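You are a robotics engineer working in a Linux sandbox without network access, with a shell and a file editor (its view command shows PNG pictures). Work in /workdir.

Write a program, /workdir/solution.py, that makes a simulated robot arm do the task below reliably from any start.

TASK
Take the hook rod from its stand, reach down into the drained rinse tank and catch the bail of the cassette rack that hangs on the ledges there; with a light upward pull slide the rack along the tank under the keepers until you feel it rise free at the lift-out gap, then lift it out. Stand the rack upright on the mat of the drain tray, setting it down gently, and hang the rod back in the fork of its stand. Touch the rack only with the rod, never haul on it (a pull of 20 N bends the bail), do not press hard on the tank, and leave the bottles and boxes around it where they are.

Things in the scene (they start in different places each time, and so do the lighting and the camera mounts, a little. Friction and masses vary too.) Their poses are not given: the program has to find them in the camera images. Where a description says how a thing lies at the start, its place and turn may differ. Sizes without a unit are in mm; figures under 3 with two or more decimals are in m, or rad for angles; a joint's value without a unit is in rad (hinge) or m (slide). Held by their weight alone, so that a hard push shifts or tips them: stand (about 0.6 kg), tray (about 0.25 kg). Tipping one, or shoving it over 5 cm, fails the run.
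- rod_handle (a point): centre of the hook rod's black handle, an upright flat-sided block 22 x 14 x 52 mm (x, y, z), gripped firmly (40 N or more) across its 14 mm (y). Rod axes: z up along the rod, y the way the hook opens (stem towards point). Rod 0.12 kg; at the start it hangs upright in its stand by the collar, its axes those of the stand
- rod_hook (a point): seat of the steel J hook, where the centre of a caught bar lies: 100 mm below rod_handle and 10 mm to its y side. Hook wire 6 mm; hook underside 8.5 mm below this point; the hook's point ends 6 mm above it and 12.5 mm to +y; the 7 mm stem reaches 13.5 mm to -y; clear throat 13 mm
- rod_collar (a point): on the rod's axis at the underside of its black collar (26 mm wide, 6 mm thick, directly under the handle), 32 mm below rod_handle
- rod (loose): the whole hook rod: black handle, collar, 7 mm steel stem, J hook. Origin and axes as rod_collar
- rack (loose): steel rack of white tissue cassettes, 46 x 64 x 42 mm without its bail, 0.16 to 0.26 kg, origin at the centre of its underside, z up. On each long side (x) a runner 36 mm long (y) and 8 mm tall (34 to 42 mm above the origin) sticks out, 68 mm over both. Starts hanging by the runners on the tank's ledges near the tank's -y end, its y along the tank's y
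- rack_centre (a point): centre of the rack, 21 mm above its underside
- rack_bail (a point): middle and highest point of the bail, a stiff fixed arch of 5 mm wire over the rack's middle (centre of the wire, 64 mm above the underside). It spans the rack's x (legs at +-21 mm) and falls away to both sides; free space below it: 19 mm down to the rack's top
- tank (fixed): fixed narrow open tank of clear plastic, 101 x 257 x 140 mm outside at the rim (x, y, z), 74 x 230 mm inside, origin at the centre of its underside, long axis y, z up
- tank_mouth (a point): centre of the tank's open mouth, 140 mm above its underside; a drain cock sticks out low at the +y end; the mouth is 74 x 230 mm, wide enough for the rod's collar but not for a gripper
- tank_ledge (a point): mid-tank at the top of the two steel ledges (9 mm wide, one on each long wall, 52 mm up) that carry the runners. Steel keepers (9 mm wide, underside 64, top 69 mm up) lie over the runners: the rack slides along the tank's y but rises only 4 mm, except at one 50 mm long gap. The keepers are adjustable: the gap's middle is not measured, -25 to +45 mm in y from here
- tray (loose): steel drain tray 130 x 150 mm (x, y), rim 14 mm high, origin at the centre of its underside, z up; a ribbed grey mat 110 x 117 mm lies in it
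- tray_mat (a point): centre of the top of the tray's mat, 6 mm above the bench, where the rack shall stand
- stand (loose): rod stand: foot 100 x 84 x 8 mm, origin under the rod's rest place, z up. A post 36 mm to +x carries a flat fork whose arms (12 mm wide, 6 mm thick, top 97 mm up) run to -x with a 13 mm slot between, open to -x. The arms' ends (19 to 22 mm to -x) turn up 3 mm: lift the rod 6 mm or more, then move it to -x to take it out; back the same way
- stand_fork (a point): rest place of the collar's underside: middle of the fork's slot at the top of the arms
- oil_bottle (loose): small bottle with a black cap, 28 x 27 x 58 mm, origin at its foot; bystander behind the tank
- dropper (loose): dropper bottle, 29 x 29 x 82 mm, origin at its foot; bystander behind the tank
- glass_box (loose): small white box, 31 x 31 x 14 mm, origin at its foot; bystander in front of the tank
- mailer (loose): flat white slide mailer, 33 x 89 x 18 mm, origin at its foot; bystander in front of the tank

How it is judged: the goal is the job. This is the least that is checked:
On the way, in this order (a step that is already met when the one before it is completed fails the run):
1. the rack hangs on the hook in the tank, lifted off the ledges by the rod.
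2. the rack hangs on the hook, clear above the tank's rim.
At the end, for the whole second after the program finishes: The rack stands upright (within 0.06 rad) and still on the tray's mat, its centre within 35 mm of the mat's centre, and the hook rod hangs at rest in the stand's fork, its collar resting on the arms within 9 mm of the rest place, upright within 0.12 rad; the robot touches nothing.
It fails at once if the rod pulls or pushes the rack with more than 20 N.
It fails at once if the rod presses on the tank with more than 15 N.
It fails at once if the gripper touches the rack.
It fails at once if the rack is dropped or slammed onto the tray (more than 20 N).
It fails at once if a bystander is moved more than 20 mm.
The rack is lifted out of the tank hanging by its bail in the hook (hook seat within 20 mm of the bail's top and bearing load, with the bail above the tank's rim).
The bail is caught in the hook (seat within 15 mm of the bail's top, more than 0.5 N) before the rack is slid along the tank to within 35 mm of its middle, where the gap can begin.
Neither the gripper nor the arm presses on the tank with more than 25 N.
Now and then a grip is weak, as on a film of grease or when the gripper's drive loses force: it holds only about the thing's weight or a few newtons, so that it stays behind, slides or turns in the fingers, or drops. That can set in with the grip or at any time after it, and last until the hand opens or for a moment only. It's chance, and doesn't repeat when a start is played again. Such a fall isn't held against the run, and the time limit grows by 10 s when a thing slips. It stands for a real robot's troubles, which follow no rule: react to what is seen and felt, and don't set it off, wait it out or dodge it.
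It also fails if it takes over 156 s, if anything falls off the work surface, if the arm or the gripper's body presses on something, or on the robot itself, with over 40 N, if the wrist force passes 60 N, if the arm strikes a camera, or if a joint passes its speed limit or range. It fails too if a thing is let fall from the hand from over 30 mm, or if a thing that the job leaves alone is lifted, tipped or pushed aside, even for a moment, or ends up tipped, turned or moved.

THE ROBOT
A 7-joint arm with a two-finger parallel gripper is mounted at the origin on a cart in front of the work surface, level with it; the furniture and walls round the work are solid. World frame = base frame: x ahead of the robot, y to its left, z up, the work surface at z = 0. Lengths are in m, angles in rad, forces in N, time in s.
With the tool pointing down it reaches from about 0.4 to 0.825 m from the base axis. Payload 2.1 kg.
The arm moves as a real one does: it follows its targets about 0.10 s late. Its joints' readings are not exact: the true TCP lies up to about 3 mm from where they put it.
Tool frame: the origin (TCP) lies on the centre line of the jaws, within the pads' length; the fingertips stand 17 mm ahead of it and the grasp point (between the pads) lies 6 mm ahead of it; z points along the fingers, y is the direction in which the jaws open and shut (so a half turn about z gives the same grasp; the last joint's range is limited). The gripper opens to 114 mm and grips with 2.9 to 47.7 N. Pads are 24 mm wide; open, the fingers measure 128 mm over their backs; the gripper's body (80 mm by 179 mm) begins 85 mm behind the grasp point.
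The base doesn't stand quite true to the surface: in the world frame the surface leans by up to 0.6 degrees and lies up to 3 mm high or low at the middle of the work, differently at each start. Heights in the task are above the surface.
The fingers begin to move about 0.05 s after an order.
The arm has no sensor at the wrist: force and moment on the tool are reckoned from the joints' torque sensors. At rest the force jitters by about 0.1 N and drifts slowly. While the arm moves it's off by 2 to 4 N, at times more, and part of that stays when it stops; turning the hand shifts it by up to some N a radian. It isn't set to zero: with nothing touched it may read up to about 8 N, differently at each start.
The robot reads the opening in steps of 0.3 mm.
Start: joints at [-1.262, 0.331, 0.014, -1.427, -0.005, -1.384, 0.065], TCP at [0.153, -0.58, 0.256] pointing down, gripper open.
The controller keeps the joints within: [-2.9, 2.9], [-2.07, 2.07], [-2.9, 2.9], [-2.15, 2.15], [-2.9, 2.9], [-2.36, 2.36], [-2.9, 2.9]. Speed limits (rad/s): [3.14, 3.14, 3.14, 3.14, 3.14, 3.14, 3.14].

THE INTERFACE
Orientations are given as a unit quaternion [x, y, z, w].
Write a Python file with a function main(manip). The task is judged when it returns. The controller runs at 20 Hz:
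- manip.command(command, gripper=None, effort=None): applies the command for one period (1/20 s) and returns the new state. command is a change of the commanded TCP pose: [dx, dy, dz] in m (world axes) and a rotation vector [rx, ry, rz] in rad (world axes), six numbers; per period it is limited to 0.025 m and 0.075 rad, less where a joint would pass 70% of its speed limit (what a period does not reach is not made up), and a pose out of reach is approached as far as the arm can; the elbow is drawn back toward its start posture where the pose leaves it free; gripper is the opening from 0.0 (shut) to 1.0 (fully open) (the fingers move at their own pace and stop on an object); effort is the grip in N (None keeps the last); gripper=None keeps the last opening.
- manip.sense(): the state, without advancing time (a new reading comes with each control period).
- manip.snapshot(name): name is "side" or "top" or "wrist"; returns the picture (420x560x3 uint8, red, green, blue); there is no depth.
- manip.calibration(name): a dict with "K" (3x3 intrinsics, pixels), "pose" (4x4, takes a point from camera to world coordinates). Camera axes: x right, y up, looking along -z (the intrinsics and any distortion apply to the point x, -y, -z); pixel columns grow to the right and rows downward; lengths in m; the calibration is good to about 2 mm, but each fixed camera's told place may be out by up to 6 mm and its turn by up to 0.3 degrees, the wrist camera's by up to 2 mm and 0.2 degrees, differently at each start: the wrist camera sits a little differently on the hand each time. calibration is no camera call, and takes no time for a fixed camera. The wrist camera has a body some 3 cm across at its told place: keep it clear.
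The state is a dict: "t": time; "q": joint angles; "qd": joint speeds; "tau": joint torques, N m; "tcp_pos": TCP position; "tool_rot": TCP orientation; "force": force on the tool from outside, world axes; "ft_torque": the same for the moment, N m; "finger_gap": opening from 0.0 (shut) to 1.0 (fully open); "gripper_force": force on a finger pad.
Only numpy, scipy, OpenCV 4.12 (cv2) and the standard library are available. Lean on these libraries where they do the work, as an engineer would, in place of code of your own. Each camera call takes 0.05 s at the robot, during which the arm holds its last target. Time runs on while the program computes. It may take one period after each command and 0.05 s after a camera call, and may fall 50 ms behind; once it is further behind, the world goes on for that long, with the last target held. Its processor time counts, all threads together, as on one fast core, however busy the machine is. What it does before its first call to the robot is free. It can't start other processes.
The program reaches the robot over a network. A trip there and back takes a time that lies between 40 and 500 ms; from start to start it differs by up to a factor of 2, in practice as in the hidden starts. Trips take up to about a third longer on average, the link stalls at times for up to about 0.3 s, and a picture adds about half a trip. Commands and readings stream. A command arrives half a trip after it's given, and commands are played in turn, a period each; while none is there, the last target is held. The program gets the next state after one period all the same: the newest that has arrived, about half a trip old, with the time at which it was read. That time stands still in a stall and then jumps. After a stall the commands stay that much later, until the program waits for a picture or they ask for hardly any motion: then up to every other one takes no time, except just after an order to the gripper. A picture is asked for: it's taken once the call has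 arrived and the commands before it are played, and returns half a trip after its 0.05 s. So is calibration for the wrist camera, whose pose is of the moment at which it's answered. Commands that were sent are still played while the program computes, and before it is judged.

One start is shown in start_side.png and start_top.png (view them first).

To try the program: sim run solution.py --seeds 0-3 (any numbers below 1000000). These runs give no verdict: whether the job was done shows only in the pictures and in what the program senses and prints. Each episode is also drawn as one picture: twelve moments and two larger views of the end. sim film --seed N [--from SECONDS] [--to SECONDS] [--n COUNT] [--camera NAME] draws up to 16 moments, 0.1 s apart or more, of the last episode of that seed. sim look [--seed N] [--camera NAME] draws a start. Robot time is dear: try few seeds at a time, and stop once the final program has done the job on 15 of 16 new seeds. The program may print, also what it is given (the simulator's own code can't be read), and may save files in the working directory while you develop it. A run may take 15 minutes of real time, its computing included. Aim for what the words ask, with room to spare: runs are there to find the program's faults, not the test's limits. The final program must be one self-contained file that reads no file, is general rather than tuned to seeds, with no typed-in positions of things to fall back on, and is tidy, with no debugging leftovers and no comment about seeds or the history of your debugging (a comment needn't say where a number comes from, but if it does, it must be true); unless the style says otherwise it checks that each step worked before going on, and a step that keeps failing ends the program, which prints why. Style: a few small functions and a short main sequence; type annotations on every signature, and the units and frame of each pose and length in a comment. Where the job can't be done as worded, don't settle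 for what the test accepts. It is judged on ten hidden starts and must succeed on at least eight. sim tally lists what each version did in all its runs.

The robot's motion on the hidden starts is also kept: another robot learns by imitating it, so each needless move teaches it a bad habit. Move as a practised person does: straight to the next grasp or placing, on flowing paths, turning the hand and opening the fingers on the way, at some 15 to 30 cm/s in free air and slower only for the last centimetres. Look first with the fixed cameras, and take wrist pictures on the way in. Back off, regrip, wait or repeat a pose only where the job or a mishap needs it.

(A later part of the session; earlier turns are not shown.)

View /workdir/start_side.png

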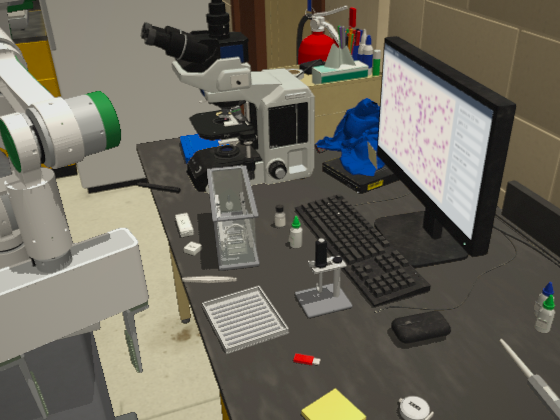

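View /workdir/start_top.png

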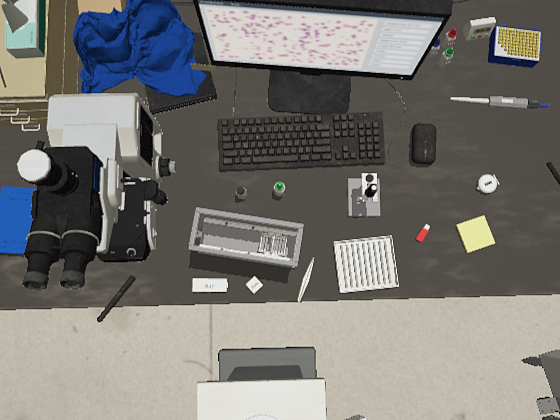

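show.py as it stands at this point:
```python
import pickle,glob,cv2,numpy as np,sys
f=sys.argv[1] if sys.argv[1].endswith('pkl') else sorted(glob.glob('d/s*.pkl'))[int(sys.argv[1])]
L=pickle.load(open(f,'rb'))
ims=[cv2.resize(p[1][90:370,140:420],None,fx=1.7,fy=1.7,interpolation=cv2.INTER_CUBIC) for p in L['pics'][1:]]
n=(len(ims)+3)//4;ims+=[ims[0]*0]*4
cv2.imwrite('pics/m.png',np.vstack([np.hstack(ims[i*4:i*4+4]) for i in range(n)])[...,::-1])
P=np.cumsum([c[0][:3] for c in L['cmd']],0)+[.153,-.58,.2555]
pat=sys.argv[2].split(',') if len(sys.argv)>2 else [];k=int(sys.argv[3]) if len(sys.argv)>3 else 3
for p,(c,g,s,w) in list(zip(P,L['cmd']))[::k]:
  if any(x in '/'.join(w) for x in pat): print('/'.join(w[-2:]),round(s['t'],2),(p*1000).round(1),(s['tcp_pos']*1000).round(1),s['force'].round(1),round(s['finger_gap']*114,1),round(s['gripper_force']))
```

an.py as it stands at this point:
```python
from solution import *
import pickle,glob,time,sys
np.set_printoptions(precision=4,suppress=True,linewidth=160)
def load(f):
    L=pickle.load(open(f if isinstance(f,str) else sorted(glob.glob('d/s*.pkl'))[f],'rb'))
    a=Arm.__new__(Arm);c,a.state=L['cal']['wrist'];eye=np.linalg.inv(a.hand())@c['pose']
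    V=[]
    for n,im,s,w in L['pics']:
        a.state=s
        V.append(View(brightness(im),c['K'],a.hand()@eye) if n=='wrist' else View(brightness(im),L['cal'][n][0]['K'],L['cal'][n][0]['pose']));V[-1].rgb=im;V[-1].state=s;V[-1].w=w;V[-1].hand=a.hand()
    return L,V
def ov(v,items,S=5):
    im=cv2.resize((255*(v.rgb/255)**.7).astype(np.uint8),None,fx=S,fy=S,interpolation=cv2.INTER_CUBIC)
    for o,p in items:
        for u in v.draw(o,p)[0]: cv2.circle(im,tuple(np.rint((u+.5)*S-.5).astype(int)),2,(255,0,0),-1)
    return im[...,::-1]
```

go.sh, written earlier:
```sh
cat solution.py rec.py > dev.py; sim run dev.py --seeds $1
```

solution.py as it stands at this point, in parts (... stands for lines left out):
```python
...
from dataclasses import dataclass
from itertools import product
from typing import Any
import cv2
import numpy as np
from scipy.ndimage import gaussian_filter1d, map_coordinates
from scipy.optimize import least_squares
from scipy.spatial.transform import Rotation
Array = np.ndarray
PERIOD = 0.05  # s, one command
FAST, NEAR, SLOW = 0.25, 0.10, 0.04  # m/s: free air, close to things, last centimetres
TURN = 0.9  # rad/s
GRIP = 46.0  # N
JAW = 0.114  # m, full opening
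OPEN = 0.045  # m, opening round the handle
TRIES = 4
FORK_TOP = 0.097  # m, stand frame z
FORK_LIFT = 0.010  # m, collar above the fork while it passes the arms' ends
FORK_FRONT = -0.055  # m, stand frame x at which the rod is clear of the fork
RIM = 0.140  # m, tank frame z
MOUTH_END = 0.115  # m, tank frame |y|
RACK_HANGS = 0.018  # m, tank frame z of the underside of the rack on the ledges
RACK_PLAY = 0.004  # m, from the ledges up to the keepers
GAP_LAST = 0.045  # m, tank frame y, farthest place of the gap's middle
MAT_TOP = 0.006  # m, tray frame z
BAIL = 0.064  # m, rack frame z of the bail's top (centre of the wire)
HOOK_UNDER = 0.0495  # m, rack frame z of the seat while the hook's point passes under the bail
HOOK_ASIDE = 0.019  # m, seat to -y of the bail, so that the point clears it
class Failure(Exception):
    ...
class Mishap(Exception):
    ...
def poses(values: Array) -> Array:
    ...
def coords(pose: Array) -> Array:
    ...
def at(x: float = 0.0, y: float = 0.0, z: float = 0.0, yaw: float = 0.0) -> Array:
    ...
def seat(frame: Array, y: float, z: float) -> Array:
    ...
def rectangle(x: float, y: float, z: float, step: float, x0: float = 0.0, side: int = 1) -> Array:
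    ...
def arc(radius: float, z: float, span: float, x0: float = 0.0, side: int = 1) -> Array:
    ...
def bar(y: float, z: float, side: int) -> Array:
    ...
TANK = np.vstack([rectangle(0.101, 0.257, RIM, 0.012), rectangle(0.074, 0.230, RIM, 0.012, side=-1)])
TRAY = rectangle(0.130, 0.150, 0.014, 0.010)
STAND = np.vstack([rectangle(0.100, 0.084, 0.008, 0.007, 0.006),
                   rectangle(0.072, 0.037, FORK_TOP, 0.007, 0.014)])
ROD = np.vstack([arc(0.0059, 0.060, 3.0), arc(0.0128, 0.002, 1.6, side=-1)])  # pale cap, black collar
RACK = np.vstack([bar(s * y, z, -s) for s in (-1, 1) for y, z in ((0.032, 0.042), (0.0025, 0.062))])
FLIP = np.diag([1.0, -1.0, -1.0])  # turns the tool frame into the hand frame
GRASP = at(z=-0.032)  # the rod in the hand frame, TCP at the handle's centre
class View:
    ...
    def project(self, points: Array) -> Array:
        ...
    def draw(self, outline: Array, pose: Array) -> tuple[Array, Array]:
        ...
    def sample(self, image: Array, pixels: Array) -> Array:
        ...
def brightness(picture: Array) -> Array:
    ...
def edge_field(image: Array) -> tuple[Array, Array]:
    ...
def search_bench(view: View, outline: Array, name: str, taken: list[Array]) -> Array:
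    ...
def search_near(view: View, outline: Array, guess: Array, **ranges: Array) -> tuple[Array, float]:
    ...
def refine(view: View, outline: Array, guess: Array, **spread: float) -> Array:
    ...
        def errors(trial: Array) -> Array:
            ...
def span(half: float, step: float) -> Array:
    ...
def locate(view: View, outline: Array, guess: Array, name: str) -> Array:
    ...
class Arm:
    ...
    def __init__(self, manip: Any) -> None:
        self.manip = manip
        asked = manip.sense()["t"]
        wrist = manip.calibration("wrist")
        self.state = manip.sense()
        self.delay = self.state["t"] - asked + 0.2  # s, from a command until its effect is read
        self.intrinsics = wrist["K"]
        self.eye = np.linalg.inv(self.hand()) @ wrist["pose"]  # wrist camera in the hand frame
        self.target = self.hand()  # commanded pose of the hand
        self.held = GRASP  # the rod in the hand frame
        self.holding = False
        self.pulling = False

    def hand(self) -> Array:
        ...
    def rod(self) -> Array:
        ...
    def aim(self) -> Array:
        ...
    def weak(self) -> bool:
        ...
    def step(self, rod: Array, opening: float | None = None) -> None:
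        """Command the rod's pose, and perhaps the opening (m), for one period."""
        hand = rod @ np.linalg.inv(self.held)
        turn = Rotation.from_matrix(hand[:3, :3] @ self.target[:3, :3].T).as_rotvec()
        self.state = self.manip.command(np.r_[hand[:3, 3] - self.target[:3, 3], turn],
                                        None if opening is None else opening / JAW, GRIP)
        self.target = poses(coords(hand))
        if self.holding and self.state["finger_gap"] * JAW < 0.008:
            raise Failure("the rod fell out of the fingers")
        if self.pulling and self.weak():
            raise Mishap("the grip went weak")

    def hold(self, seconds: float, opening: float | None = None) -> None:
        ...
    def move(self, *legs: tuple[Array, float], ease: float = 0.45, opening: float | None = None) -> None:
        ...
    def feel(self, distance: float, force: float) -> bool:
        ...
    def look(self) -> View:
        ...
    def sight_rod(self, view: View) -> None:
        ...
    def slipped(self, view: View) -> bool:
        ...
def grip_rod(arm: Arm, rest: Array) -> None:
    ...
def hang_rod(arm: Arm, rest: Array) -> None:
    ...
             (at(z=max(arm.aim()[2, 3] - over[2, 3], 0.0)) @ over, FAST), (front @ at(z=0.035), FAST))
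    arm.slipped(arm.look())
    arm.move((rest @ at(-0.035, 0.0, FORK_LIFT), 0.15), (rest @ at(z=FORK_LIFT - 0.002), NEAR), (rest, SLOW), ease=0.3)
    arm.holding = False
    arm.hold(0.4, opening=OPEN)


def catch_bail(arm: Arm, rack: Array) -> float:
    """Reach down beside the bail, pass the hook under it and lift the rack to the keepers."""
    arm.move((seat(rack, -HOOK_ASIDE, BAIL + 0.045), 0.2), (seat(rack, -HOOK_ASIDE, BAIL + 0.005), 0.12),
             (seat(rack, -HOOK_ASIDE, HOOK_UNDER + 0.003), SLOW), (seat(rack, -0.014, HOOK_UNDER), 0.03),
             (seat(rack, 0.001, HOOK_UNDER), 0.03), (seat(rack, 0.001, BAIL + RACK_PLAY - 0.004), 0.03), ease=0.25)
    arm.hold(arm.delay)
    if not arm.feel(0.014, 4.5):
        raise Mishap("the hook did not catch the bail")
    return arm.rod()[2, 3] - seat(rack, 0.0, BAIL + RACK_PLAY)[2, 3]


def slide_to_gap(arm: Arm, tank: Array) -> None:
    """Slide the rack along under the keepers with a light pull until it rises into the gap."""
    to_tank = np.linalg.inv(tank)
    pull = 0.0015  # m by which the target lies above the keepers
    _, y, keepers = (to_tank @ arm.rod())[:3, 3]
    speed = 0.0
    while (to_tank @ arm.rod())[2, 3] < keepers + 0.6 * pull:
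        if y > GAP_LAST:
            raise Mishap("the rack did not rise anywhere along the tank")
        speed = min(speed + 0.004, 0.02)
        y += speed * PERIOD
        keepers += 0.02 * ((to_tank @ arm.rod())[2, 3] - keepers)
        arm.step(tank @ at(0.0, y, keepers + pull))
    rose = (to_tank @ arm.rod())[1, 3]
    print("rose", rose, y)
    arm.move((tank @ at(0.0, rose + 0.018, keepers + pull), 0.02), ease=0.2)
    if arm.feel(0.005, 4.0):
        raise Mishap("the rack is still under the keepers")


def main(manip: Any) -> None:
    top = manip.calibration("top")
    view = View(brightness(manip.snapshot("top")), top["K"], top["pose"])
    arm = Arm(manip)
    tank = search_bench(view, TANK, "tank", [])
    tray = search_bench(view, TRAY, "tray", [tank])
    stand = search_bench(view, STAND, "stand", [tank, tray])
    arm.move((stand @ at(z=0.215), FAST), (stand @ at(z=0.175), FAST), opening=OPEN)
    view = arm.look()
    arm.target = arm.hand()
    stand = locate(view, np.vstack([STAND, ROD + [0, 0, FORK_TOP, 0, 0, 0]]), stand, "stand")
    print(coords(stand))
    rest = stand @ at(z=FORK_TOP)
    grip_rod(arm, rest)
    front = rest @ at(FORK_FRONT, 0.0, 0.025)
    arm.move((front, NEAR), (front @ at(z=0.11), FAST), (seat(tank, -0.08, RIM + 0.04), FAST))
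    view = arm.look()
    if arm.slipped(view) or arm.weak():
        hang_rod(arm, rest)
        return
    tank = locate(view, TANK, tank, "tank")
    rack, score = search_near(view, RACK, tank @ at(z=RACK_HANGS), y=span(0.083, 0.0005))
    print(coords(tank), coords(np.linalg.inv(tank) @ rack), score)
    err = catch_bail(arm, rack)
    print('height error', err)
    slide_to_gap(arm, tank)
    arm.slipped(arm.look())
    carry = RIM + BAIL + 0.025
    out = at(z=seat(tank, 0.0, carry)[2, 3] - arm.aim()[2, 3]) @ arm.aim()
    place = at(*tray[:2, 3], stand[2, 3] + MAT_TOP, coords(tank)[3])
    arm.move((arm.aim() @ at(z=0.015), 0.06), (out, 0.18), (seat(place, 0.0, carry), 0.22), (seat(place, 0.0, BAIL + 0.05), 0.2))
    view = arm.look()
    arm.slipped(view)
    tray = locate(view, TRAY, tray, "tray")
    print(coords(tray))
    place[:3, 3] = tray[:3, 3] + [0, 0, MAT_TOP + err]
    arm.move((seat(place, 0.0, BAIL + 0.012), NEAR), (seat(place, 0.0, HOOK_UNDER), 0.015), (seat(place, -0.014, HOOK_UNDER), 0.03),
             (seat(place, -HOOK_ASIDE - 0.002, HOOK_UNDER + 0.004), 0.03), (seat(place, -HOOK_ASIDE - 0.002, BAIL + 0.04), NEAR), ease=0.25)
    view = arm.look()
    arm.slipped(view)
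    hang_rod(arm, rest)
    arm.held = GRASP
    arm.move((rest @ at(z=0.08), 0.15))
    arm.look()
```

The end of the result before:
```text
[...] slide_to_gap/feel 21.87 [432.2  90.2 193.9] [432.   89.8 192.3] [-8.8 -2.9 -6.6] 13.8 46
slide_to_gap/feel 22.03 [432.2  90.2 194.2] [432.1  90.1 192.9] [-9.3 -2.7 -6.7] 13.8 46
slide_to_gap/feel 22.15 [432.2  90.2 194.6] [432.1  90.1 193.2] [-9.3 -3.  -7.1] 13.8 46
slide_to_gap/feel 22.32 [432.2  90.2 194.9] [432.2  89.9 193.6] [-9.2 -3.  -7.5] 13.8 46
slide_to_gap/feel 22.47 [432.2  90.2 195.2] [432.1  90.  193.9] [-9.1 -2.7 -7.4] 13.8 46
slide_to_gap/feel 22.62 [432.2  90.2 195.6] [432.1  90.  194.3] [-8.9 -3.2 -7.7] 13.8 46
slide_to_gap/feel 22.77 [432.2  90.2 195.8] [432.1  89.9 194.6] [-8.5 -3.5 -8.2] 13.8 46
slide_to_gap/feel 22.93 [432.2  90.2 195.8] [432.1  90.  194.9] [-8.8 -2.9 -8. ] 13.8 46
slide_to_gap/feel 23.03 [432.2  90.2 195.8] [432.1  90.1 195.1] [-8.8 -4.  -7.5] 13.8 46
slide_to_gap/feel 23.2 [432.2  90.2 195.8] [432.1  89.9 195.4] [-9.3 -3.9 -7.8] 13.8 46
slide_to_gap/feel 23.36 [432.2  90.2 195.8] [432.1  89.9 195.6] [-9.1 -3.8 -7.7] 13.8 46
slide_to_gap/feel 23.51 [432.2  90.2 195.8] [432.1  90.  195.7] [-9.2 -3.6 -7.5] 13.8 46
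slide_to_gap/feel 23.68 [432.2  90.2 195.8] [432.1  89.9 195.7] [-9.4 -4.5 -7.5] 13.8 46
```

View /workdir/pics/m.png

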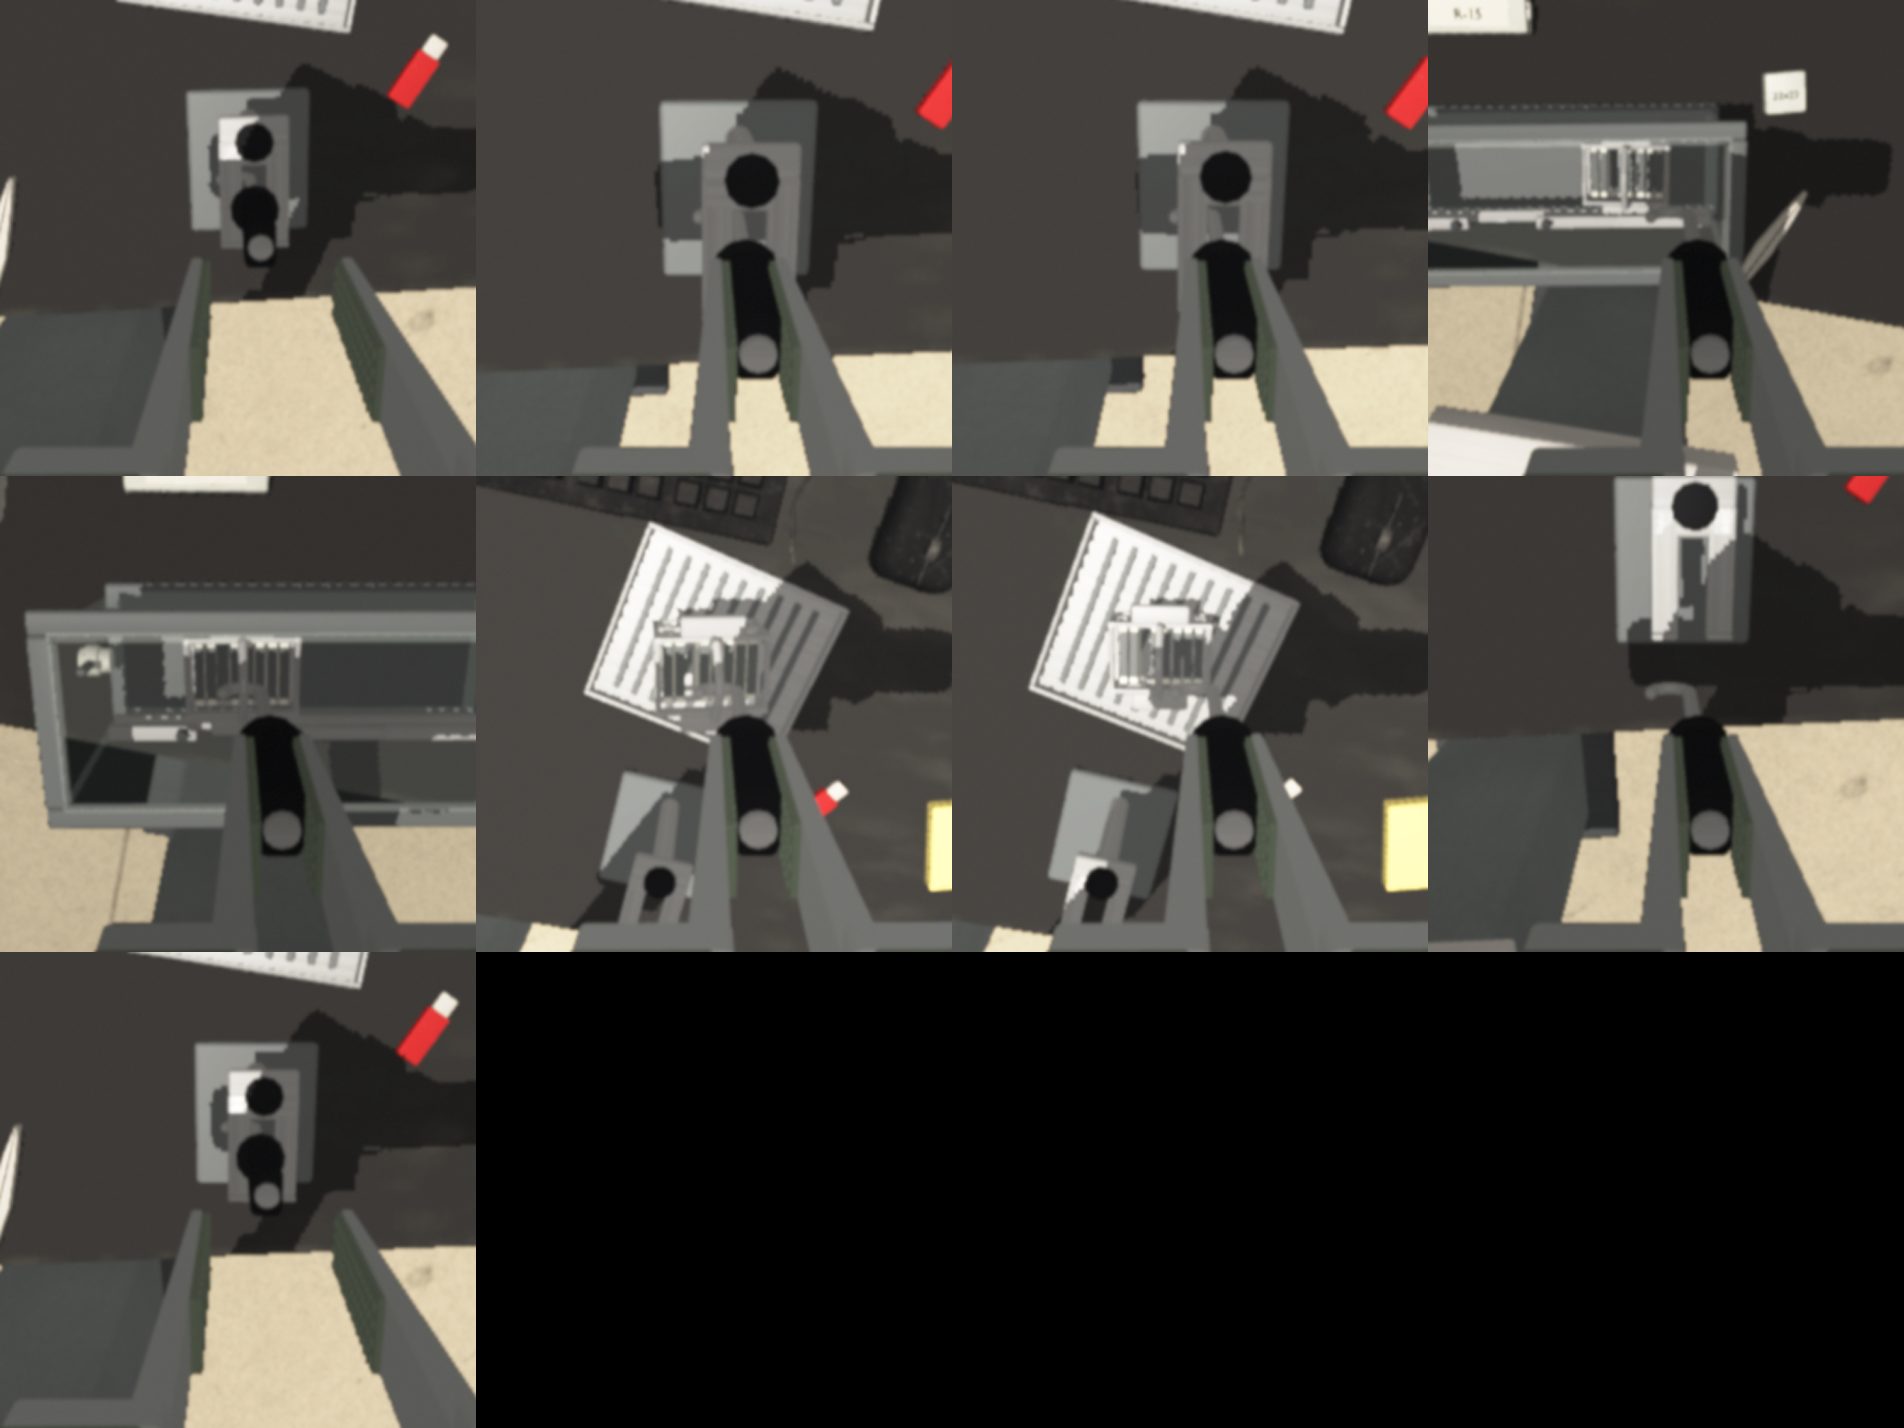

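```bash
cd /workdir; python3 - <<'E'
s=open('solution.py').read()
a=s.index("    def feel(");b=s.index("    def look(")
s=s[:a]+s[b:]
a=s.index("def catch_bail(");b=s.index("def main(")
s=s[:a]+'''def catch_bail(arm: Arm, rack: Array) -> float:
    """Scoop the hook under the bail; returns the vertical force (N) read with the hook empty."""
    first = len(arm.readings)
    arm.move((seat(rack, -HOOK_ASIDE, BAIL + 0.045), 0.2), (seat(rack, -HOOK_ASIDE, BAIL + 0.005), 0.12),
             (seat(rack, -HOOK_ASIDE, HOOK_UNDER + 0.003), SLOW), (seat(rack, -0.014, HOOK_UNDER), 0.03),
             (seat(rack, 0.0, HOOK_UNDER), 0.03), (seat(rack, 0.0, BAIL - 0.003), 0.03), ease=0.25)
    arm.hold(arm.delay)
    heights, forces = np.transpose(arm.readings[first:])
    return float(np.median(forces[heights < heights.min() + 0.006]))


def slide_to_gap(arm: Arm, tank: Array, empty: float) -> float:
    """Pull the rack lightly against the keepers and slide it along until it rises into the gap.

    empty is the vertical force (N) read with the hook empty. Returns by how much (m) the
    keepers were felt higher than they were seen.
    """
    to_tank = np.linalg.inv(tank)
    keepers = seat(at(), 0.0, RACK_HANGS + RACK_PLAY + BAIL)[2, 3]  # m, tank frame z of the rod
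    y = (to_tank @ arm.aim())[1, 3]  # m, tank frame, commanded
    held_down = None  # m, tank frame (y, z) of the rod where the keepers last held the rack down
    speed = 0.0  # m/s
    for _ in range(round(30.0 / PERIOD)):
        here = (to_tank @ arm.rod())[1:3, 3]
        pull = empty - np.mean([force for _, force in arm.readings[-2:]])
        if held_down is None:
            if pull > 0.7 * PULL:
                held_down, error = here, here[1] - keepers
            elif here[1] > keepers + 0.008:
                raise Mishap("the hook did not catch the bail")
        else:
            rise = here[1] - held_down[1]
            if rise > 0.0018:
                break
            if pull > 0.6 * PULL:
                held_down = np.array([here[0] if rise < 0.0006 else held_down[0],
                                      held_down[1] + min(rise, 0.0004 * PERIOD + 0.02 * speed * PERIOD)])
            room = held_down[0] + GAP_AHEAD - y
            speed = np.clip(room / 0.15, 0.0, min(speed + 0.004, 0.011 / arm.delay, 0.03))
            y += speed * PERIOD
            if held_down[0] > GAP_LAST:
                raise Mishap("the rack did not rise anywhere along the tank")
        arm.step(tank @ at(0.0, y, here[1] + PULL_GAIN * (PULL - pull)))
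    else:
        raise Mishap("the rack is stuck")
    print("rose", held_down, here, y, "error", error)
    arm.move((tank @ at(0.0, held_down[0] + GAP_AHEAD, held_down[1] + 0.003), 0.02),
             (tank @ at(0.0, held_down[0] + GAP_AHEAD, held_down[1] + 0.010), 0.02), ease=0.2)
    return error


'''+s[b:]
s=s.replace("""    err = catch_bail(arm, rack)
    print('height error', err)
    slide_to_gap(arm, tank)
""","""    err = slide_to_gap(arm, tank, catch_bail(arm, rack))
""")
s=s.replace("TRIES = 4\n","""TRIES = 4
PULL = 7.5  # N on the hook while sliding, the rack's weight included
PULL_GAIN = 0.00012  # m by which the target leads the hand per N of missing pull
GAP_AHEAD = 0.016  # m from where the rack starts to rise to the middle of the gap
""")
s=s.replace("        self.pulling = False\n","        self.pulling = False\n        self.readings: list[tuple[float, float]] = []  # height of the hand (m), vertical force (N)\n")
s=s.replace("        self.target = poses(coords(hand))\n","        self.target = poses(coords(hand))\n        self.readings.append((self.state[\"tcp_pos\"][2], self.state[\"force\"][2]))\n")
open('solution.py','w').write(s)
E
sh go.sh 0; python3 show.py -1 catch,slide
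```

```text
seed 0: ran (40.09 s, 0.43 s of it while the program computed)
  peaks (forces smoothed over 0.04 s; joint_speed as a share of its limit): {'wrist_N': 14.32, 'joint_speed': 0.22}
  printed:
    stand 0.67
    [ 0.4464 -0.3069 -0.001  -0.0334  0.      0.    ]
    sight 0.75 [ 0.5914 -0.2184  0.    ]
    rod 0.74 x 0.3 z 0.6 pitch -0.007
    rod 0.74 x 0.5 z 0.8 pitch -0.006
    tank 0.44
    [0.4379 0.0615 0.0052 0.219  0.     0.    ] [ 0.    -0.052  0.018  0.     0.     0.   ] 0.6460381996987671
    rose [0.0111 0.1513] [0.0259 0.1534] 0.027059094820304493 error -0.004093510884015106
    rod 0.73 x 0.5 z 1.0 pitch -0.006
    rod 0.75 x 0.5 z 0.6 pitch -0.006
    tray 0.67
    [ 0.6126 -0.3167  0.0034 -0.185   0.      0.    ]
    rod 0.75 x 0.5 z 0.8 pitch -0.003
    rod 0.76 x 0.3 z 0.4 pitch -0.008
    /workdir/d/s1799214880.51_34488_4652.pkl
seed 0 drawn, picture: /workdir/pics/film_9_0.png
1 run
catch_bail/move 11.42 [462.7 -26.1 270.3] [464.5 -28.6 280.8] [-10.6  -4.4  -5.7] 13.8 46
catch_bail/move 11.57 [458.1 -20.1 242.6] [464.5 -28.6 280.8] [-10.5  -4.1  -5.8] 13.8 46
catch_bail/move 11.72 [456.3 -17.9 220.7] [464.5 -28.6 280.8] [-10.5  -4.2  -5.7] 13.8 46
catch_bail/move 11.86 [456.3 -17.9 202.9] [464.5 -28.4 280.4] [-9.9 -4.1 -5. ] 13.8 46
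catch_bail/move 12.0 [456.3 -17.9 190.4] [463.2 -26.1 264. ] [-8.7 -5.7 -4.3] 13.8 46
catch_bail/move 12.17 [456.3 -17.9 184.2] [456.6 -20.8 234.6] [-9.9 -5.  -5.8] 13.8 46
catch_bail/move 12.32 [456.3 -17.7 178.4] [457.5 -17.6 213.7] [-10.4  -2.6  -2.9] 13.8 46
catch_bail/move 12.47 [455.7 -15.2 174.9] [457.1 -18.  197.5] [-8.1 -4.2 -3.9] 13.8 46
catch_bail/move 12.62 [454.9 -11.2 173.5] [456.6 -18.1 188.1] [-8.9 -4.2 -3.4] 13.8 46
catch_bail/move 12.77 [453.9  -6.8 173.5] [456.8 -18.  182. ] [-8.1 -2.7 -3.4] 13.8 46
catch_bail/move 12.91 [452.9  -2.4 173.5] [456.4 -17.4 177. ] [-8.8 -5.6 -3.1] 13.8 46
catch_bail/move 13.07 [452.3   0.5 175. ] [455.5 -14.4 174.3] [-7.3 -5.6 -3. ] 13.8 46
catch_bail/move 13.21 [452.2   0.7 179.3] [454.6 -10.1 173.3] [-8.6 -6.5 -4.4] 13.8 46
catch_bail/move 13.35 [452.2   0.7 183.6] [453.6  -5.5 172.7] [-10.6  -6.5  -3.9] 13.8 46
catch_bail/move 13.52 [452.2   0.7 185. ] [452.6  -1.  172.7] [-10.8  -4.5  -4.2] 13.8 46
catch_bail/hold 13.67 [452.2   0.7 185. ] [4.502e+02 4.000e-01 1.743e+02] [-8.5 -5.5 -5.8] 13.8 46
catch_bail/hold 13.82 [452.2   0.7 185. ] [4.497e+02 2.000e-01 1.794e+02] [-8.8 -4.9 -6. ] 13.8 46
catch_bail/hold 13.97 [452.2   0.7 185. ] [4.519e+02 4.000e-01 1.834e+02] [-11.7  -3.9  -7.3] 13.8 46
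catch_bail/hold 14.12 [452.2   0.7 185. ] [451.8   0.5 184.5] [-10.7  -3.3  -7.7] 13.8 46
slide_to_gap 14.28 [452.2   0.7 186.2] [452.    0.5 185.3] [-10.9  -3.8  -7.6] 13.8 46
slide_to_gap 14.39 [452.2   0.7 187. ] [452.1   0.5 185.8] [-10.7  -4.4  -7.6] 13.8 46
slide_to_gap 14.55 [452.2   0.7 187.2] [452.2   0.5 185.8] [-10.8  -4.9  -7.5] 13.8 46
slide_to_gap 14.72 [452.2   0.7 186.7] [452.    0.5 185.6] [-10.5  -4.6  -8.1] 13.8 46
slide_to_gap 14.86 [452.2   0.7 187.6] [452.2   0.5 186.7] [-9.8 -5.  -7.9] 13.8 46
slide_to_gap 15.01 [452.2   0.7 188.2] [452.2   0.5 187. ] [-9.4 -4.8 -8.4] 13.8 46
slide_to_gap 15.18 [452.2   0.7 188.2] [452.1   0.5 187. ] [-9.7 -5.1 -7.7] 13.8 46
slide_to_gap 15.32 [452.2   0.7 188.2] [452.1   0.5 187. ] [-9.4 -5.4 -7.5] 13.8 46
slide_to_gap 15.43 [452.2   0.7 188.1] [452.    0.5 187.2] [ -9.2  -5.5 -10.8] 13.8 46
slide_to_gap 15.62 [452.    1.8 188. ] [451.9   0.5 187.3] [ -8.5  -5.7 -12.8] 13.8 46
slide_to_gap 15.77 [451.4   4.3 187.9] [451.8   0.5 187.4] [ -8.   -5.5 -14.4] 13.8 46
slide_to_gap 15.88 [450.8   6.9 187.7] [451.8   0.5 187.4] [ -8.1  -5.3 -15.4] 13.8 46
slide_to_gap 16.06 [450.3   9.4 187.7] [451.8   0.6 187.5] [ -7.8  -5.3 -16.6] 13.8 46
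slide_to_gap 16.21 [449.7  12.  187.6] [451.7   0.7 187.5] [ -7.7  -5.6 -16.8] 13.8 46
slide_to_gap 16.38 [449.1  14.5 187.8] [451.    1.7 187.5] [ -9.1  -6.4 -15.8] 13.8 46
slide_to_gap 16.52 [448.8  16.2 187.7] [450.6   3.9 187.6] [ -8.   -7.4 -16.3] 13.8 46
slide_to_gap 16.66 [448.3  18.4 187.7] [450.4   7.1 187.6] [ -9.4  -6.5 -17.6] 13.8 46
slide_to_gap 16.79 [447.7  20.9 187.7] [449.9   9.7 187.7] [ -8.6  -7.6 -19.3] 13.8 46
slide_to_gap 16.96 [447.1  23.4 187.8] [449.1  13.9 187.8] [ -8.5  -9.7 -18.3] 13.8 46
slide_to_gap 17.12 [446.6  26.  188. ] [448.7  16.6 187.8] [ -8.1  -8.  -16. ] 13.8 46
slide_to_gap 17.25 [446.   28.5 188. ] [448.3  19.2 187.8] [ -9.3  -8.4 -17.3] 13.8 46
slide_to_gap 17.43 [445.4  31.1 187.9] [447.7  22.  187.8] [ -8.4  -9.6 -17.2] 13.8 46
slide_to_gap 17.57 [444.9  33.6 187.9] [447.2  24.1 187.9] [ -9.2 -10.1 -19.8] 13.8 46
slide_to_gap 17.72 [444.3  36.2 187.7] [446.6  26.4 188. ] [ -9.8  -7.7 -19.2] 13.8 46
slide_to_gap 17.85 [443.8  38.7 188. ] [446.1  28.7 188. ] [ -9.6  -6.3 -18.2] 13.8 46
slide_to_gap 18.02 [443.2  41.2 188.1] [445.3  31.7 188. ] [ -6.9  -7.9 -16.2] 13.8 46
slide_to_gap 18.18 [442.6  43.8 188.3] [444.7  34.3 188. ] [ -7.3  -7.  -16.7] 13.8 46
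slide_to_gap 18.3 [442.1  46.3 188.2] [444.2  36.4 188. ] [ -7.3  -8.7 -16.4] 13.8 46
slide_to_gap 18.47 [441.5  48.9 188.2] [443.5  39.1 188. ] [ -7.7  -9.3 -15.5] 13.8 46
slide_to_gap 18.61 [440.9  51.4 188.4] [443.   41.5 188.1] [ -8.2  -8.7 -16.8] 13.8 46
slide_to_gap 18.77 [440.4  54.  188.2] [442.3  44.2 188.1] [ -8.9  -7.5 -17.7] 13.8 46
slide_to_gap 18.91 [439.8  56.5 188.2] [441.8  46.6 188.1] [ -6.7  -9.4 -17.5] 13.8 46
slide_to_gap 19.06 [439.2  59.  188.1] [441.2  49.1 188.1] [ -6.6  -9.6 -18.2] 13.8 46
slide_to_gap 19.23 [438.7  61.6 188.2] [440.5  51.9 188.2] [ -7.4  -7.  -17.7] 13.8 46
slide_to_gap 19.38 [438.1  64.1 188.1] [439.9  54.5 188.2] [ -9.6  -8.4 -19.6] 13.8 46
slide_to_gap 19.52 [437.5  66.7 188.1] [439.3  57.  188.2] [ -7.7  -7.6 -17.9] 13.8 46
slide_to_gap 19.68 [437.   69.2 188.3] [438.7  59.6 188.2] [ -8.2  -6.4 -16.3] 13.8 46
slide_to_gap 19.82 [436.4  71.8 188.4] [438.1  62.  188.2] [ -8.3  -8.1 -16.7] 13.8 46
slide_to_gap 19.98 [435.8  74.3 188.4] [437.5  64.7 188.2] [ -8.5  -7.6 -16. ] 13.8 46
slide_to_gap 20.12 [435.3  76.8 188.4] [437.   67.1 188.3] [ -8.5  -6.2 -16.7] 13.8 46
slide_to_gap 20.27 [434.7  79.4 188.5] [436.3  69.7 188.5] [ -8.2  -8.2 -17.8] 13.8 46
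slide_to_gap 20.39 [434.1  81.9 189. ] [435.7  72.3 188.9] [ -7.7  -8.  -11.4] 13.8 46
slide_to_gap 20.55 [433.6  84.5 191.1] [435.4  82.3 189.9] [-8.3 -3.7 -6.8] 13.8 46
slide_to_gap 20.72 [433.1  86.6 191.3] [435.6  80.7 190.1] [-7.6 -3.6 -7.1] 13.8 46
slide_to_gap 20.87 [432.9  87.3 191.5] [435.3  81.5 190.1] [-8.8 -4.6 -6.2] 13.8 46
slide_to_gap 21.02 [432.9  87.5 191.4] [434.5  82.9 190.1] [-8.8 -4.4 -6.4] 13.8 46
slide_to_gap 21.18 [432.9  87.6 191.6] [433.1  85.1 190.1] [-9.3 -5.  -5.8] 13.8 46
slide_to_gap 21.32 [432.9  87.6 191.7] [432.3  86.6 190.2] [-9.7 -3.8 -6. ] 13.8 46
slide_to_gap/move 21.47 [432.9  87.6 192. ] [432.7  87.1 190.9] [-9.5 -4.  -6.6] 13.8 46
slide_to_gap/move 21.59 [432.9  87.6 194.3] [433.2  87.3 191.2] [-8.6 -4.2 -7.8] 13.8 46
slide_to_gap/move 21.77 [432.9  87.6 197.3] [433.   87.3 191.6] [-8.5 -3.7 -8. ] 13.8 46
slide_to_gap/move 21.91 [432.9  87.6 199.2] [432.9  87.3 191.8] [-8.5 -4.  -7.5] 13.8 46
```

```bash
cd /workdir; cat > t4.py <<'E'
from an import *
for f in sorted(glob.glob('d/s*.pkl'))[-2:]:
    L,V=load(f)
    P=np.cumsum([c[0][:3] for c in L['cmd']],0)+[.153,-.58,.2555];T=np.array([c[2]['t'] for c in L['cmd']]);S=np.array([c[2]['tcp_pos'] for c in L['cmd']])
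    for v in V[1:]:
        i=np.searchsorted(T,v.state['t']-1e-6)-1
        print(v.w[-2:],round(v.state['t'],2),(1e3*(v.state['tcp_pos']-P[i])).round(2),[(round(T[k],2),round(1e3*(S[k,2]-P[i,2]),2)) for k in range(i+1,min(i+11,len(T)),3)])
for i in list(range(0,40,2)): print(round(T[i],2),(P[i]*1e3).round(1),(S[i]*1e3).round(1),L['cmd'][i][2]['force'].round(1))
E
python3 t4.py | sed 's/np.float64//g'; python3 show.py -1 main/move,move 3 | awk '$2>21.5 && $2<40'
```

```text
['look'] 4.24 [-0.87  0.44 -0.95] [((4.35), (-0.93)), ((4.48), (-0.47)), ((4.64), (-0.15)), ((4.8), (-0.15))]
['grip_rod', 'look'] 6.44 [-0.83  0.34 -0.76] [((6.49), (-0.75)), ((6.6), (-0.58)), ((6.79), (-0.31)), ((6.93), (-0.19))]
['grip_rod', 'look'] 7.68 [-0.08 -0.14 -0.17] [((7.72), (-0.12)), ((7.88), (-0.02)), ((8.02), (0.0)), ((8.19), (0.09))]
['look'] 11.17 [-0.11 -0.3  -0.01] [((11.25), (-0.0)), ((11.42), (0.02)), ((11.58), (0.03)), ((11.73), (-0.05))]
['look'] 24.77 [-0.04 -0.19  0.2 ] [((24.84), (0.2)), ((24.98), (0.2)), ((25.12), (0.2)), ((25.29), (0.2))]
['look'] 29.82 [-1.01 -0.29 -1.14] [((29.89), (-1.2)), ((30.05), (-1.31)), ((30.15), (-1.13)), ((30.33), (-0.4))]
['look'] 34.38 [ 0.05 -0.23 -0.08] [((34.43), (-0.04)), ((34.56), (0.13)), ((34.73), (0.17)), ((34.89), (0.21))]
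['hang_rod', 'look'] 37.05 [ 0.14 -0.18  0.5 ] [((37.1), (0.36)), ((37.24), (0.16)), ((37.4), (0.08)), ((37.54), (-0.02))]
['look'] 40.37 [-0.08 -0.17 -0.24] []
['look'] 4.27 [-0.82  0.49 -0.94] [((4.38), (-0.91)), ((4.52), (-0.46)), ((4.68), (-0.16)), ((4.83), (-0.15))]
['grip_rod', 'look'] 6.48 [-0.82  0.34 -0.76] [((6.53), (-0.74)), ((6.66), (-0.54)), ((6.83), (-0.31)), ((6.99), (-0.18))]
['grip_rod', 'look'] 7.72 [-0.07 -0.15 -0.18] [((7.76), (-0.12)), ((7.92), (-0.02)), ((8.06), (0.0)), ((8.23), (0.04))]
['look'] 11.2 [-0.12 -0.32 -0.02] [((11.32), (-0.0)), ((11.48), (0.01)), ((11.62), (0.02)), ((11.78), (0.01))]
['look'] 22.84 [-0.07 -0.2   0.11] [((22.92), (0.13)), ((23.03), (0.13)), ((23.18), (0.13)), ((23.34), (0.13))]
['look'] 27.95 [ 0.25 -0.79 -1.1 ] [((27.98), (-1.12)), ((28.16), (-1.24)), ((28.3), (-0.89)), ((28.42), (-0.43))]
['look'] 32.62 [ 0.04 -0.23 -0.07] [((32.67), (-0.01)), ((32.79), (0.13)), ((32.97), (0.17)), ((33.12), (0.17))]
['hang_rod', 'look'] 35.26 [0.27 0.04 0.61] [((35.31), (0.45)), ((35.47), (0.16)), ((35.59), (0.08)), ((35.77), (-0.02))]
['look'] 38.58 [-0.09 -0.17 -0.24] []
1.25 [ 153.2 -579.8  255.5] [ 156.3 -579.6  252.8] [ 2.1  1.2 -2.8]
1.37 [ 156.  -577.2  255.4] [ 156.3 -579.6  252.8] [ 2.   1.4 -2.6]
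1.48 [ 165.2 -568.8  255.3] [ 156.3 -579.6  252.8] [ 2.1  1.3 -2.8]
1.55 [ 180.8 -554.5  255. ] [ 156.3 -579.6  252.8] [ 2.2  1.2 -2.7]
1.68 [ 199.1 -537.7  254.6] [ 156.3 -579.6  252.8] [ 2.2  1.3 -2.7]
1.78 [ 217.5 -520.8  254.2] [ 156.3 -579.6  252.8] [ 2.5  1.5 -2.7]
1.84 [ 236.  -503.9  253.9] [ 156.  -579.6  253.4] [ 2.1  1.1 -3.2]
1.95 [ 254.4 -487.   253.5] [ 158.4 -574.5  254.6] [ 1.3  2.2 -4.5]
2.07 [ 272.8 -470.1  253.1] [ 174.1 -559.2  255.1] [-1.9  0.5 -5.1]
2.16 [ 291.3 -453.2  252.8] [ 192.7 -545.7  254.6] [-0.4  2.1 -4.4]
2.27 [ 309.7 -436.3  252.4] [ 213.1 -528.1  254.7] [-3.8  1.5 -3.1]
2.37 [ 328.1 -419.3  252.1] [ 231.6 -510.9  254.5] [-3.2  0.1 -5.1]
2.43 [ 346.5 -402.4  251.7] [ 243.9 -499.5  254.3] [-3.4  1.8 -2.6]
2.57 [ 364.9 -385.5  251.3] [ 268.4 -476.7  253.9] [-2.6  1.3 -3.3]
2.68 [ 383.4 -368.6  251. ] [ 288.3 -458.1  253.6] [-4.8  1.9 -3.6]
2.76 [ 401.8 -351.7  250.6] [ 303.5 -443.9  253.3] [-3.9  0.9 -4.2]
2.87 [ 419.9 -335.   249.9] [ 323.3 -425.4  252.9] [-6.3 -1.  -3.6]
2.98 [ 435.1 -321.   245.2] [ 343.1 -406.9  252.6] [-6.2  1.2 -4.5]
3.07 [ 443.9 -313.   233.2] [ 359.9 -391.2  252.2] [-5.4 -1.2 -3.9]
3.17 [ 446.5 -310.6  219.2] [ 378.2 -374.1  251.9] [-6.3 -0.5 -4.3]
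slide_to_gap/move 21.59 [432.9  87.6 194.3] [433.2  87.3 191.2] [-8.6 -4.2 -7.8] 13.8 46
slide_to_gap/move 21.77 [432.9  87.6 197.3] [433.   87.3 191.6] [-8.5 -3.7 -8. ] 13.8 46
slide_to_gap/move 21.91 [432.9  87.6 199.2] [432.9  87.3 191.8] [-8.5 -4.  -7.5] 13.8 46
move 22.97 [432.9  87.6 199.6] [432.8  87.4 199.4] [-8.5 -3.9 -8.1] 13.8 46
move 23.07 [432.9  87.6 203.3] [432.8  87.4 199.4] [-8.7 -4.  -8. ] 13.8 46
move 23.26 [432.9  87.6 213.2] [432.8  87.4 199.4] [-8.8 -3.8 -7.9] 13.8 46
move 23.39 [432.9  87.6 232.9] [432.8  87.4 199.4] [-8.9 -3.8 -8.1] 13.8 46
move 23.53 [432.9  87.6 259.3] [432.7  87.4 200.4] [-8.6 -3.7 -8. ] 13.8 46
move 23.7 [432.9  87.6 286.3] [432.6  87.5 207. ] [-10.2  -5.2  -7.4] 13.8 46
move 23.86 [433.2  86.9 312.6] [432.6  87.7 222.6] [-9.2 -5.5 -9.4] 13.8 46
move 24.02 [437.7  76.8 330.6] [432.8  87.4 248.1] [-7.9 -4.8 -9.1] 13.8 46
move 24.06 [449.   51.5 334.9] [432.9  87.3 255.6] [ -9.4  -5.5 -10.2] 13.8 46
move 24.32 [462.4  21.4 334.9] [432.7  87.2 297.6] [-10.3  -5.4  -6.9] 13.8 46
move 24.44 [475.8  -8.7 334.9] [433.4  86.8 312.7] [-10.6  -5.4  -5.8] 13.8 46
move 24.61 [489.3 -38.9 334.9] [432.3  86.5 315.8] [-9.4 -2.9 -9.3] 13.8 46
move 24.74 [502.7 -69.  334.9] [436.4  78.3 330.9] [-11.6  -2.7  -7.3] 13.8 46
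move 24.87 [516.1 -99.2 334.9] [444.9  57.9 336.1] [-10.9  -2.3  -7. ] 13.8 46
move 25.06 [ 529.6 -129.3  334.9] [463.6  19.2 336.5] [-10.4  -3.8  -6.7] 13.8 46
move 25.21 [ 543.  -159.4  334.8] [476.7 -11.  336.4] [-10.8  -3.1  -6.8] 13.8 46
move 25.37 [ 556.4 -189.6  334.8] [490.4 -42.3 336.4] [-8.8 -4.3 -5.5] 13.8 46
move 25.52 [ 569.9 -219.7  334.8] [504.  -72.7 336.4] [-10.6  -3.8  -6.4] 13.8 46
move 25.65 [ 583.3 -249.9  334.8] [516.8 -99.6 336.4] [-9.4 -3.3 -6.9] 13.8 46
move 25.81 [ 596.8 -280.   334.8] [ 531.  -130.9  336.4] [-10.7  -3.3  -7. ] 13.8 46
move 25.95 [ 609.5 -308.5  333.1] [ 543.1 -160.9  336.5] [-8.6 -5.4 -4.9] 13.8 46
move 26.11 [ 616.8 -324.9  319.4] [ 557.2 -193.3  336.6] [-9.4 -4.1 -6.5] 13.8 46
move 26.25 [ 618.  -327.6  292.1] [ 569.9 -221.3  336.5] [-9.7 -3.6 -6.5] 13.8 46
move 26.39 [ 618.  -327.6  262.1] [ 582.3 -249.6  336.5] [-10.6  -3.8  -6.2] 13.8 46
move 26.56 [ 618.  -327.6  234.9] [ 597.7 -283.2  336.5] [-9.  -4.1 -6.8] 13.8 46
move 26.7 [ 618.  -327.6  221.3] [ 609.1 -310.2  334.1] [-10.1  -3.   -5.9] 13.8 46
move 26.86 [ 618.  -327.6  219.7] [ 616.  -328.7  319.3] [-10.6  -5.9  -6.3] 13.8 46
move 28.11 [ 617.7 -327.5  214.3] [ 618.3 -327.9  218.5] [-10.   -3.9  -5.6] 13.8 46
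move 28.25 [ 616.7 -327.2  199.8] [ 618.  -327.9  218.6] [-10.1  -4.1  -6.3] 13.8 46
move 28.41 [ 615.9 -326.9  185.8] [ 618.  -327.9  219.3] [-9.1 -4.3 -6. ] 13.8 46
move 28.42 [ 615.6 -326.8  180.3] [ 618.  -327.9  219.3] [-9.3 -4.1 -5.9] 13.8 46
move 28.68 [ 615.6 -326.8  178. ] [ 617.4 -327.3  210.9] [-8.5 -2.8 -5.5] 13.8 46
move 28.86 [ 615.6 -326.8  175.8] [ 615.6 -327.1  202.4] [-10.   -2.9  -6. ] 13.8 46
move 29.0 [ 615.6 -326.8  173.5] [ 616.8 -327.5  199. ] [-9.  -4.8 -4.1] 13.8 46
move 29.16 [ 615.6 -326.8  171.3] [ 615.8 -326.8  184.4] [-9.2 -6.  -5.4] 13.8 46
move 29.29 [ 615.6 -326.8  169. ] [ 615.5 -327.2  180. ] [-9.  -4.9 -6.6] 13.8 46
move 29.46 [ 615.6 -326.8  166.8] [ 615.7 -327.1  177.6] [-8.8 -4.7 -6.6] 13.8 46
move 29.6 [ 615.6 -326.8  164.5] [ 615.8 -327.   175.5] [-10.2  -4.6  -6.7] 13.8 46
move 29.75 [ 615.6 -326.8  162.3] [ 615.5 -327.2  173.2] [-8.5 -3.8 -6.2] 13.8 46
move 29.9 [ 615.6 -326.8  160. ] [ 615.6 -327.   170.9] [-9.9 -2.8 -6. ] 13.8 46
move 30.06 [ 615.6 -326.8  157.8] [ 615.8 -327.2  169. ] [-8.9 -4.6 -3.3] 13.8 46
move 30.15 [ 615.8 -327.6  155.9] [ 615.9 -327.4  168. ] [-8.6 -3.8 -2.6] 13.8 46
move 30.34 [ 616.7 -331.4  155.6] [ 615.7 -327.2  164.6] [-7.8 -4.3 -3.5] 13.8 46
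move 30.5 [ 617.6 -335.8  155.6] [ 615.6 -327.1  162. ] [-7.3 -4.4 -3.5] 13.8 46
move 30.61 [ 618.6 -340.1  155.9] [ 615.6 -327.1  160.3] [-7.4 -4.7 -3.1] 13.8 46
move 30.81 [ 619.5 -344.   157.7] [ 615.6 -327.1  157.3] [-8.6 -4.1 -1.8] 13.8 46
move 30.93 [ 620.1 -347.   162.8] [ 615.7 -327.8  155.6] [-9.6 -4.  -1.9] 13.8 46
move 31.09 [ 620.2 -347.3  176.7] [ 614.6 -331.1  153.6] [-9.5 -3.7 -3.6] 13.8 46
move 31.23 [ 620.2 -347.3  191.7] [ 616.4 -336.   154.6] [-8.5 -3.8 -6.2] 13.8 46
move 31.4 [ 620.2 -347.3  205.7] [ 618.7 -341.2  155.8] [-8.8 -3.1 -5.3] 13.8 46
move 31.53 [ 620.2 -347.3  210.1] [ 619.5 -344.6  157.8] [-10.   -2.6  -4.9] 13.8 46
hang_rod/move 32.74 [ 620.2 -347.3  214.2] [ 620.2 -347.6  210.2] [-9.7 -4.  -5.4] 13.8 46
hang_rod/move 32.92 [ 616.4 -346.6  232.6] [ 620.3 -347.6  210.3] [-10.4  -4.5  -5. ] 13.8 46
hang_rod/move 33.07 [ 595.2 -342.7  247.2] [ 620.3 -347.6  210.3] [-10.4  -4.3  -4.8] 13.8 46
hang_rod/move 33.23 [ 559.9 -336.2  248.7] [ 619.6 -347.2  210.9] [-9.5 -5.  -5.6] 13.8 46
hang_rod/move 33.33 [ 523.  -329.5  248.7] [ 619.3 -347.   217.2] [-6.9 -3.7 -6.8] 13.8 46
hang_rod/move 33.5 [ 486.1 -322.7  248.7] [ 611.5 -345.4  241.3] [-7.5 -3.1 -6.3] 13.8 46
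hang_rod/move 33.66 [ 449.2 -315.9  248.7] [ 581.9 -339.7  252. ] [-6.6 -5.7 -5. ] 13.8 46
hang_rod/move 33.82 [ 414.6 -309.6  246.4] [ 543.2 -333.   252.8] [-6.5 -3.8 -3.9] 13.8 46
hang_rod/move 33.97 [ 395.3 -306.   228.6] [ 506.2 -326.4  253. ] [-7.4 -3.5 -6.8] 13.8 46
hang_rod/move 34.09 [ 392.2 -305.4  196.5] [ 475.3 -320.5  253.2] [-5.9 -3.4 -4.2] 13.8 46
hang_rod/move 34.23 [ 392.2 -305.4  176.8] [ 443.2 -314.3  253. ] [-8.  -3.6 -5.2] 13.8 46
hang_rod/move 34.42 [ 392.2 -305.4  173.7] [ 404.2 -308.1  245. ] [-7.3 -3.8 -1.8] 13.8 46
hang_rod/move 35.41 [ 395.2 -305.5  168.6] [ 392.4 -305.4  174. ] [-8.5 -3.4 -4.6] 13.8 46
hang_rod/move 35.55 [ 405.3 -305.9  151.2] [ 392.4 -305.4  173.8] [-8.7 -3.7 -4.5] 13.8 46
hang_rod/move 35.71 [ 418.  -306.3  139.3] [ 392.4 -305.4  173.8] [-8.7 -3.6 -4.6] 13.8 46
hang_rod/move 35.86 [ 432.8 -306.8  137.6] [ 393.5 -305.6  172.1] [-11.   -3.2  -3.4] 13.8 46
hang_rod/move 36.02 [ 444.8 -307.2  135.7] [ 401.2 -306.4  158. ] [-8.9 -2.8 -1.2] 13.8 46
hang_rod/move 36.17 [ 447.2 -307.3  130.9] [ 411.  -306.7  141.5] [-7.3 -2.3 -3.1] 13.8 46
hang_rod/move 36.31 [ 447.2 -307.3  128.8] [ 422.6 -306.4  136.2] [-10.9  -1.4  -5.7] 13.8 46
move 36.91 [ 447.2 -307.3  131.2] [ 449.7 -307.8  130.4] [-8.  -2.  -2.1] 16.1 0
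move 37.07 [ 447.2 -307.3  144.5] [ 448.9 -307.5  129.7] [-7.9 -2.4 -3.6] 35.0 0
move 37.21 [ 447.2 -307.3  166.2] [ 448.1 -307.6  129.2] [-7.5 -3.5 -2.2] 44.5 0
move 37.36 [ 447.2 -307.3  188.4] [ 447.5 -307.6  129. ] [-7.2 -4.2 -2.3] 45.1 0
move 37.52 [ 447.2 -307.3  204.3] [ 444.2 -305.7  132. ] [-8.  -3.2 -4.6] 45.1 0
move 37.66 [ 447.2 -307.3  208.6] [ 444.7 -306.1  149.8] [-9.8 -3.2 -3.6] 45.1 0
```

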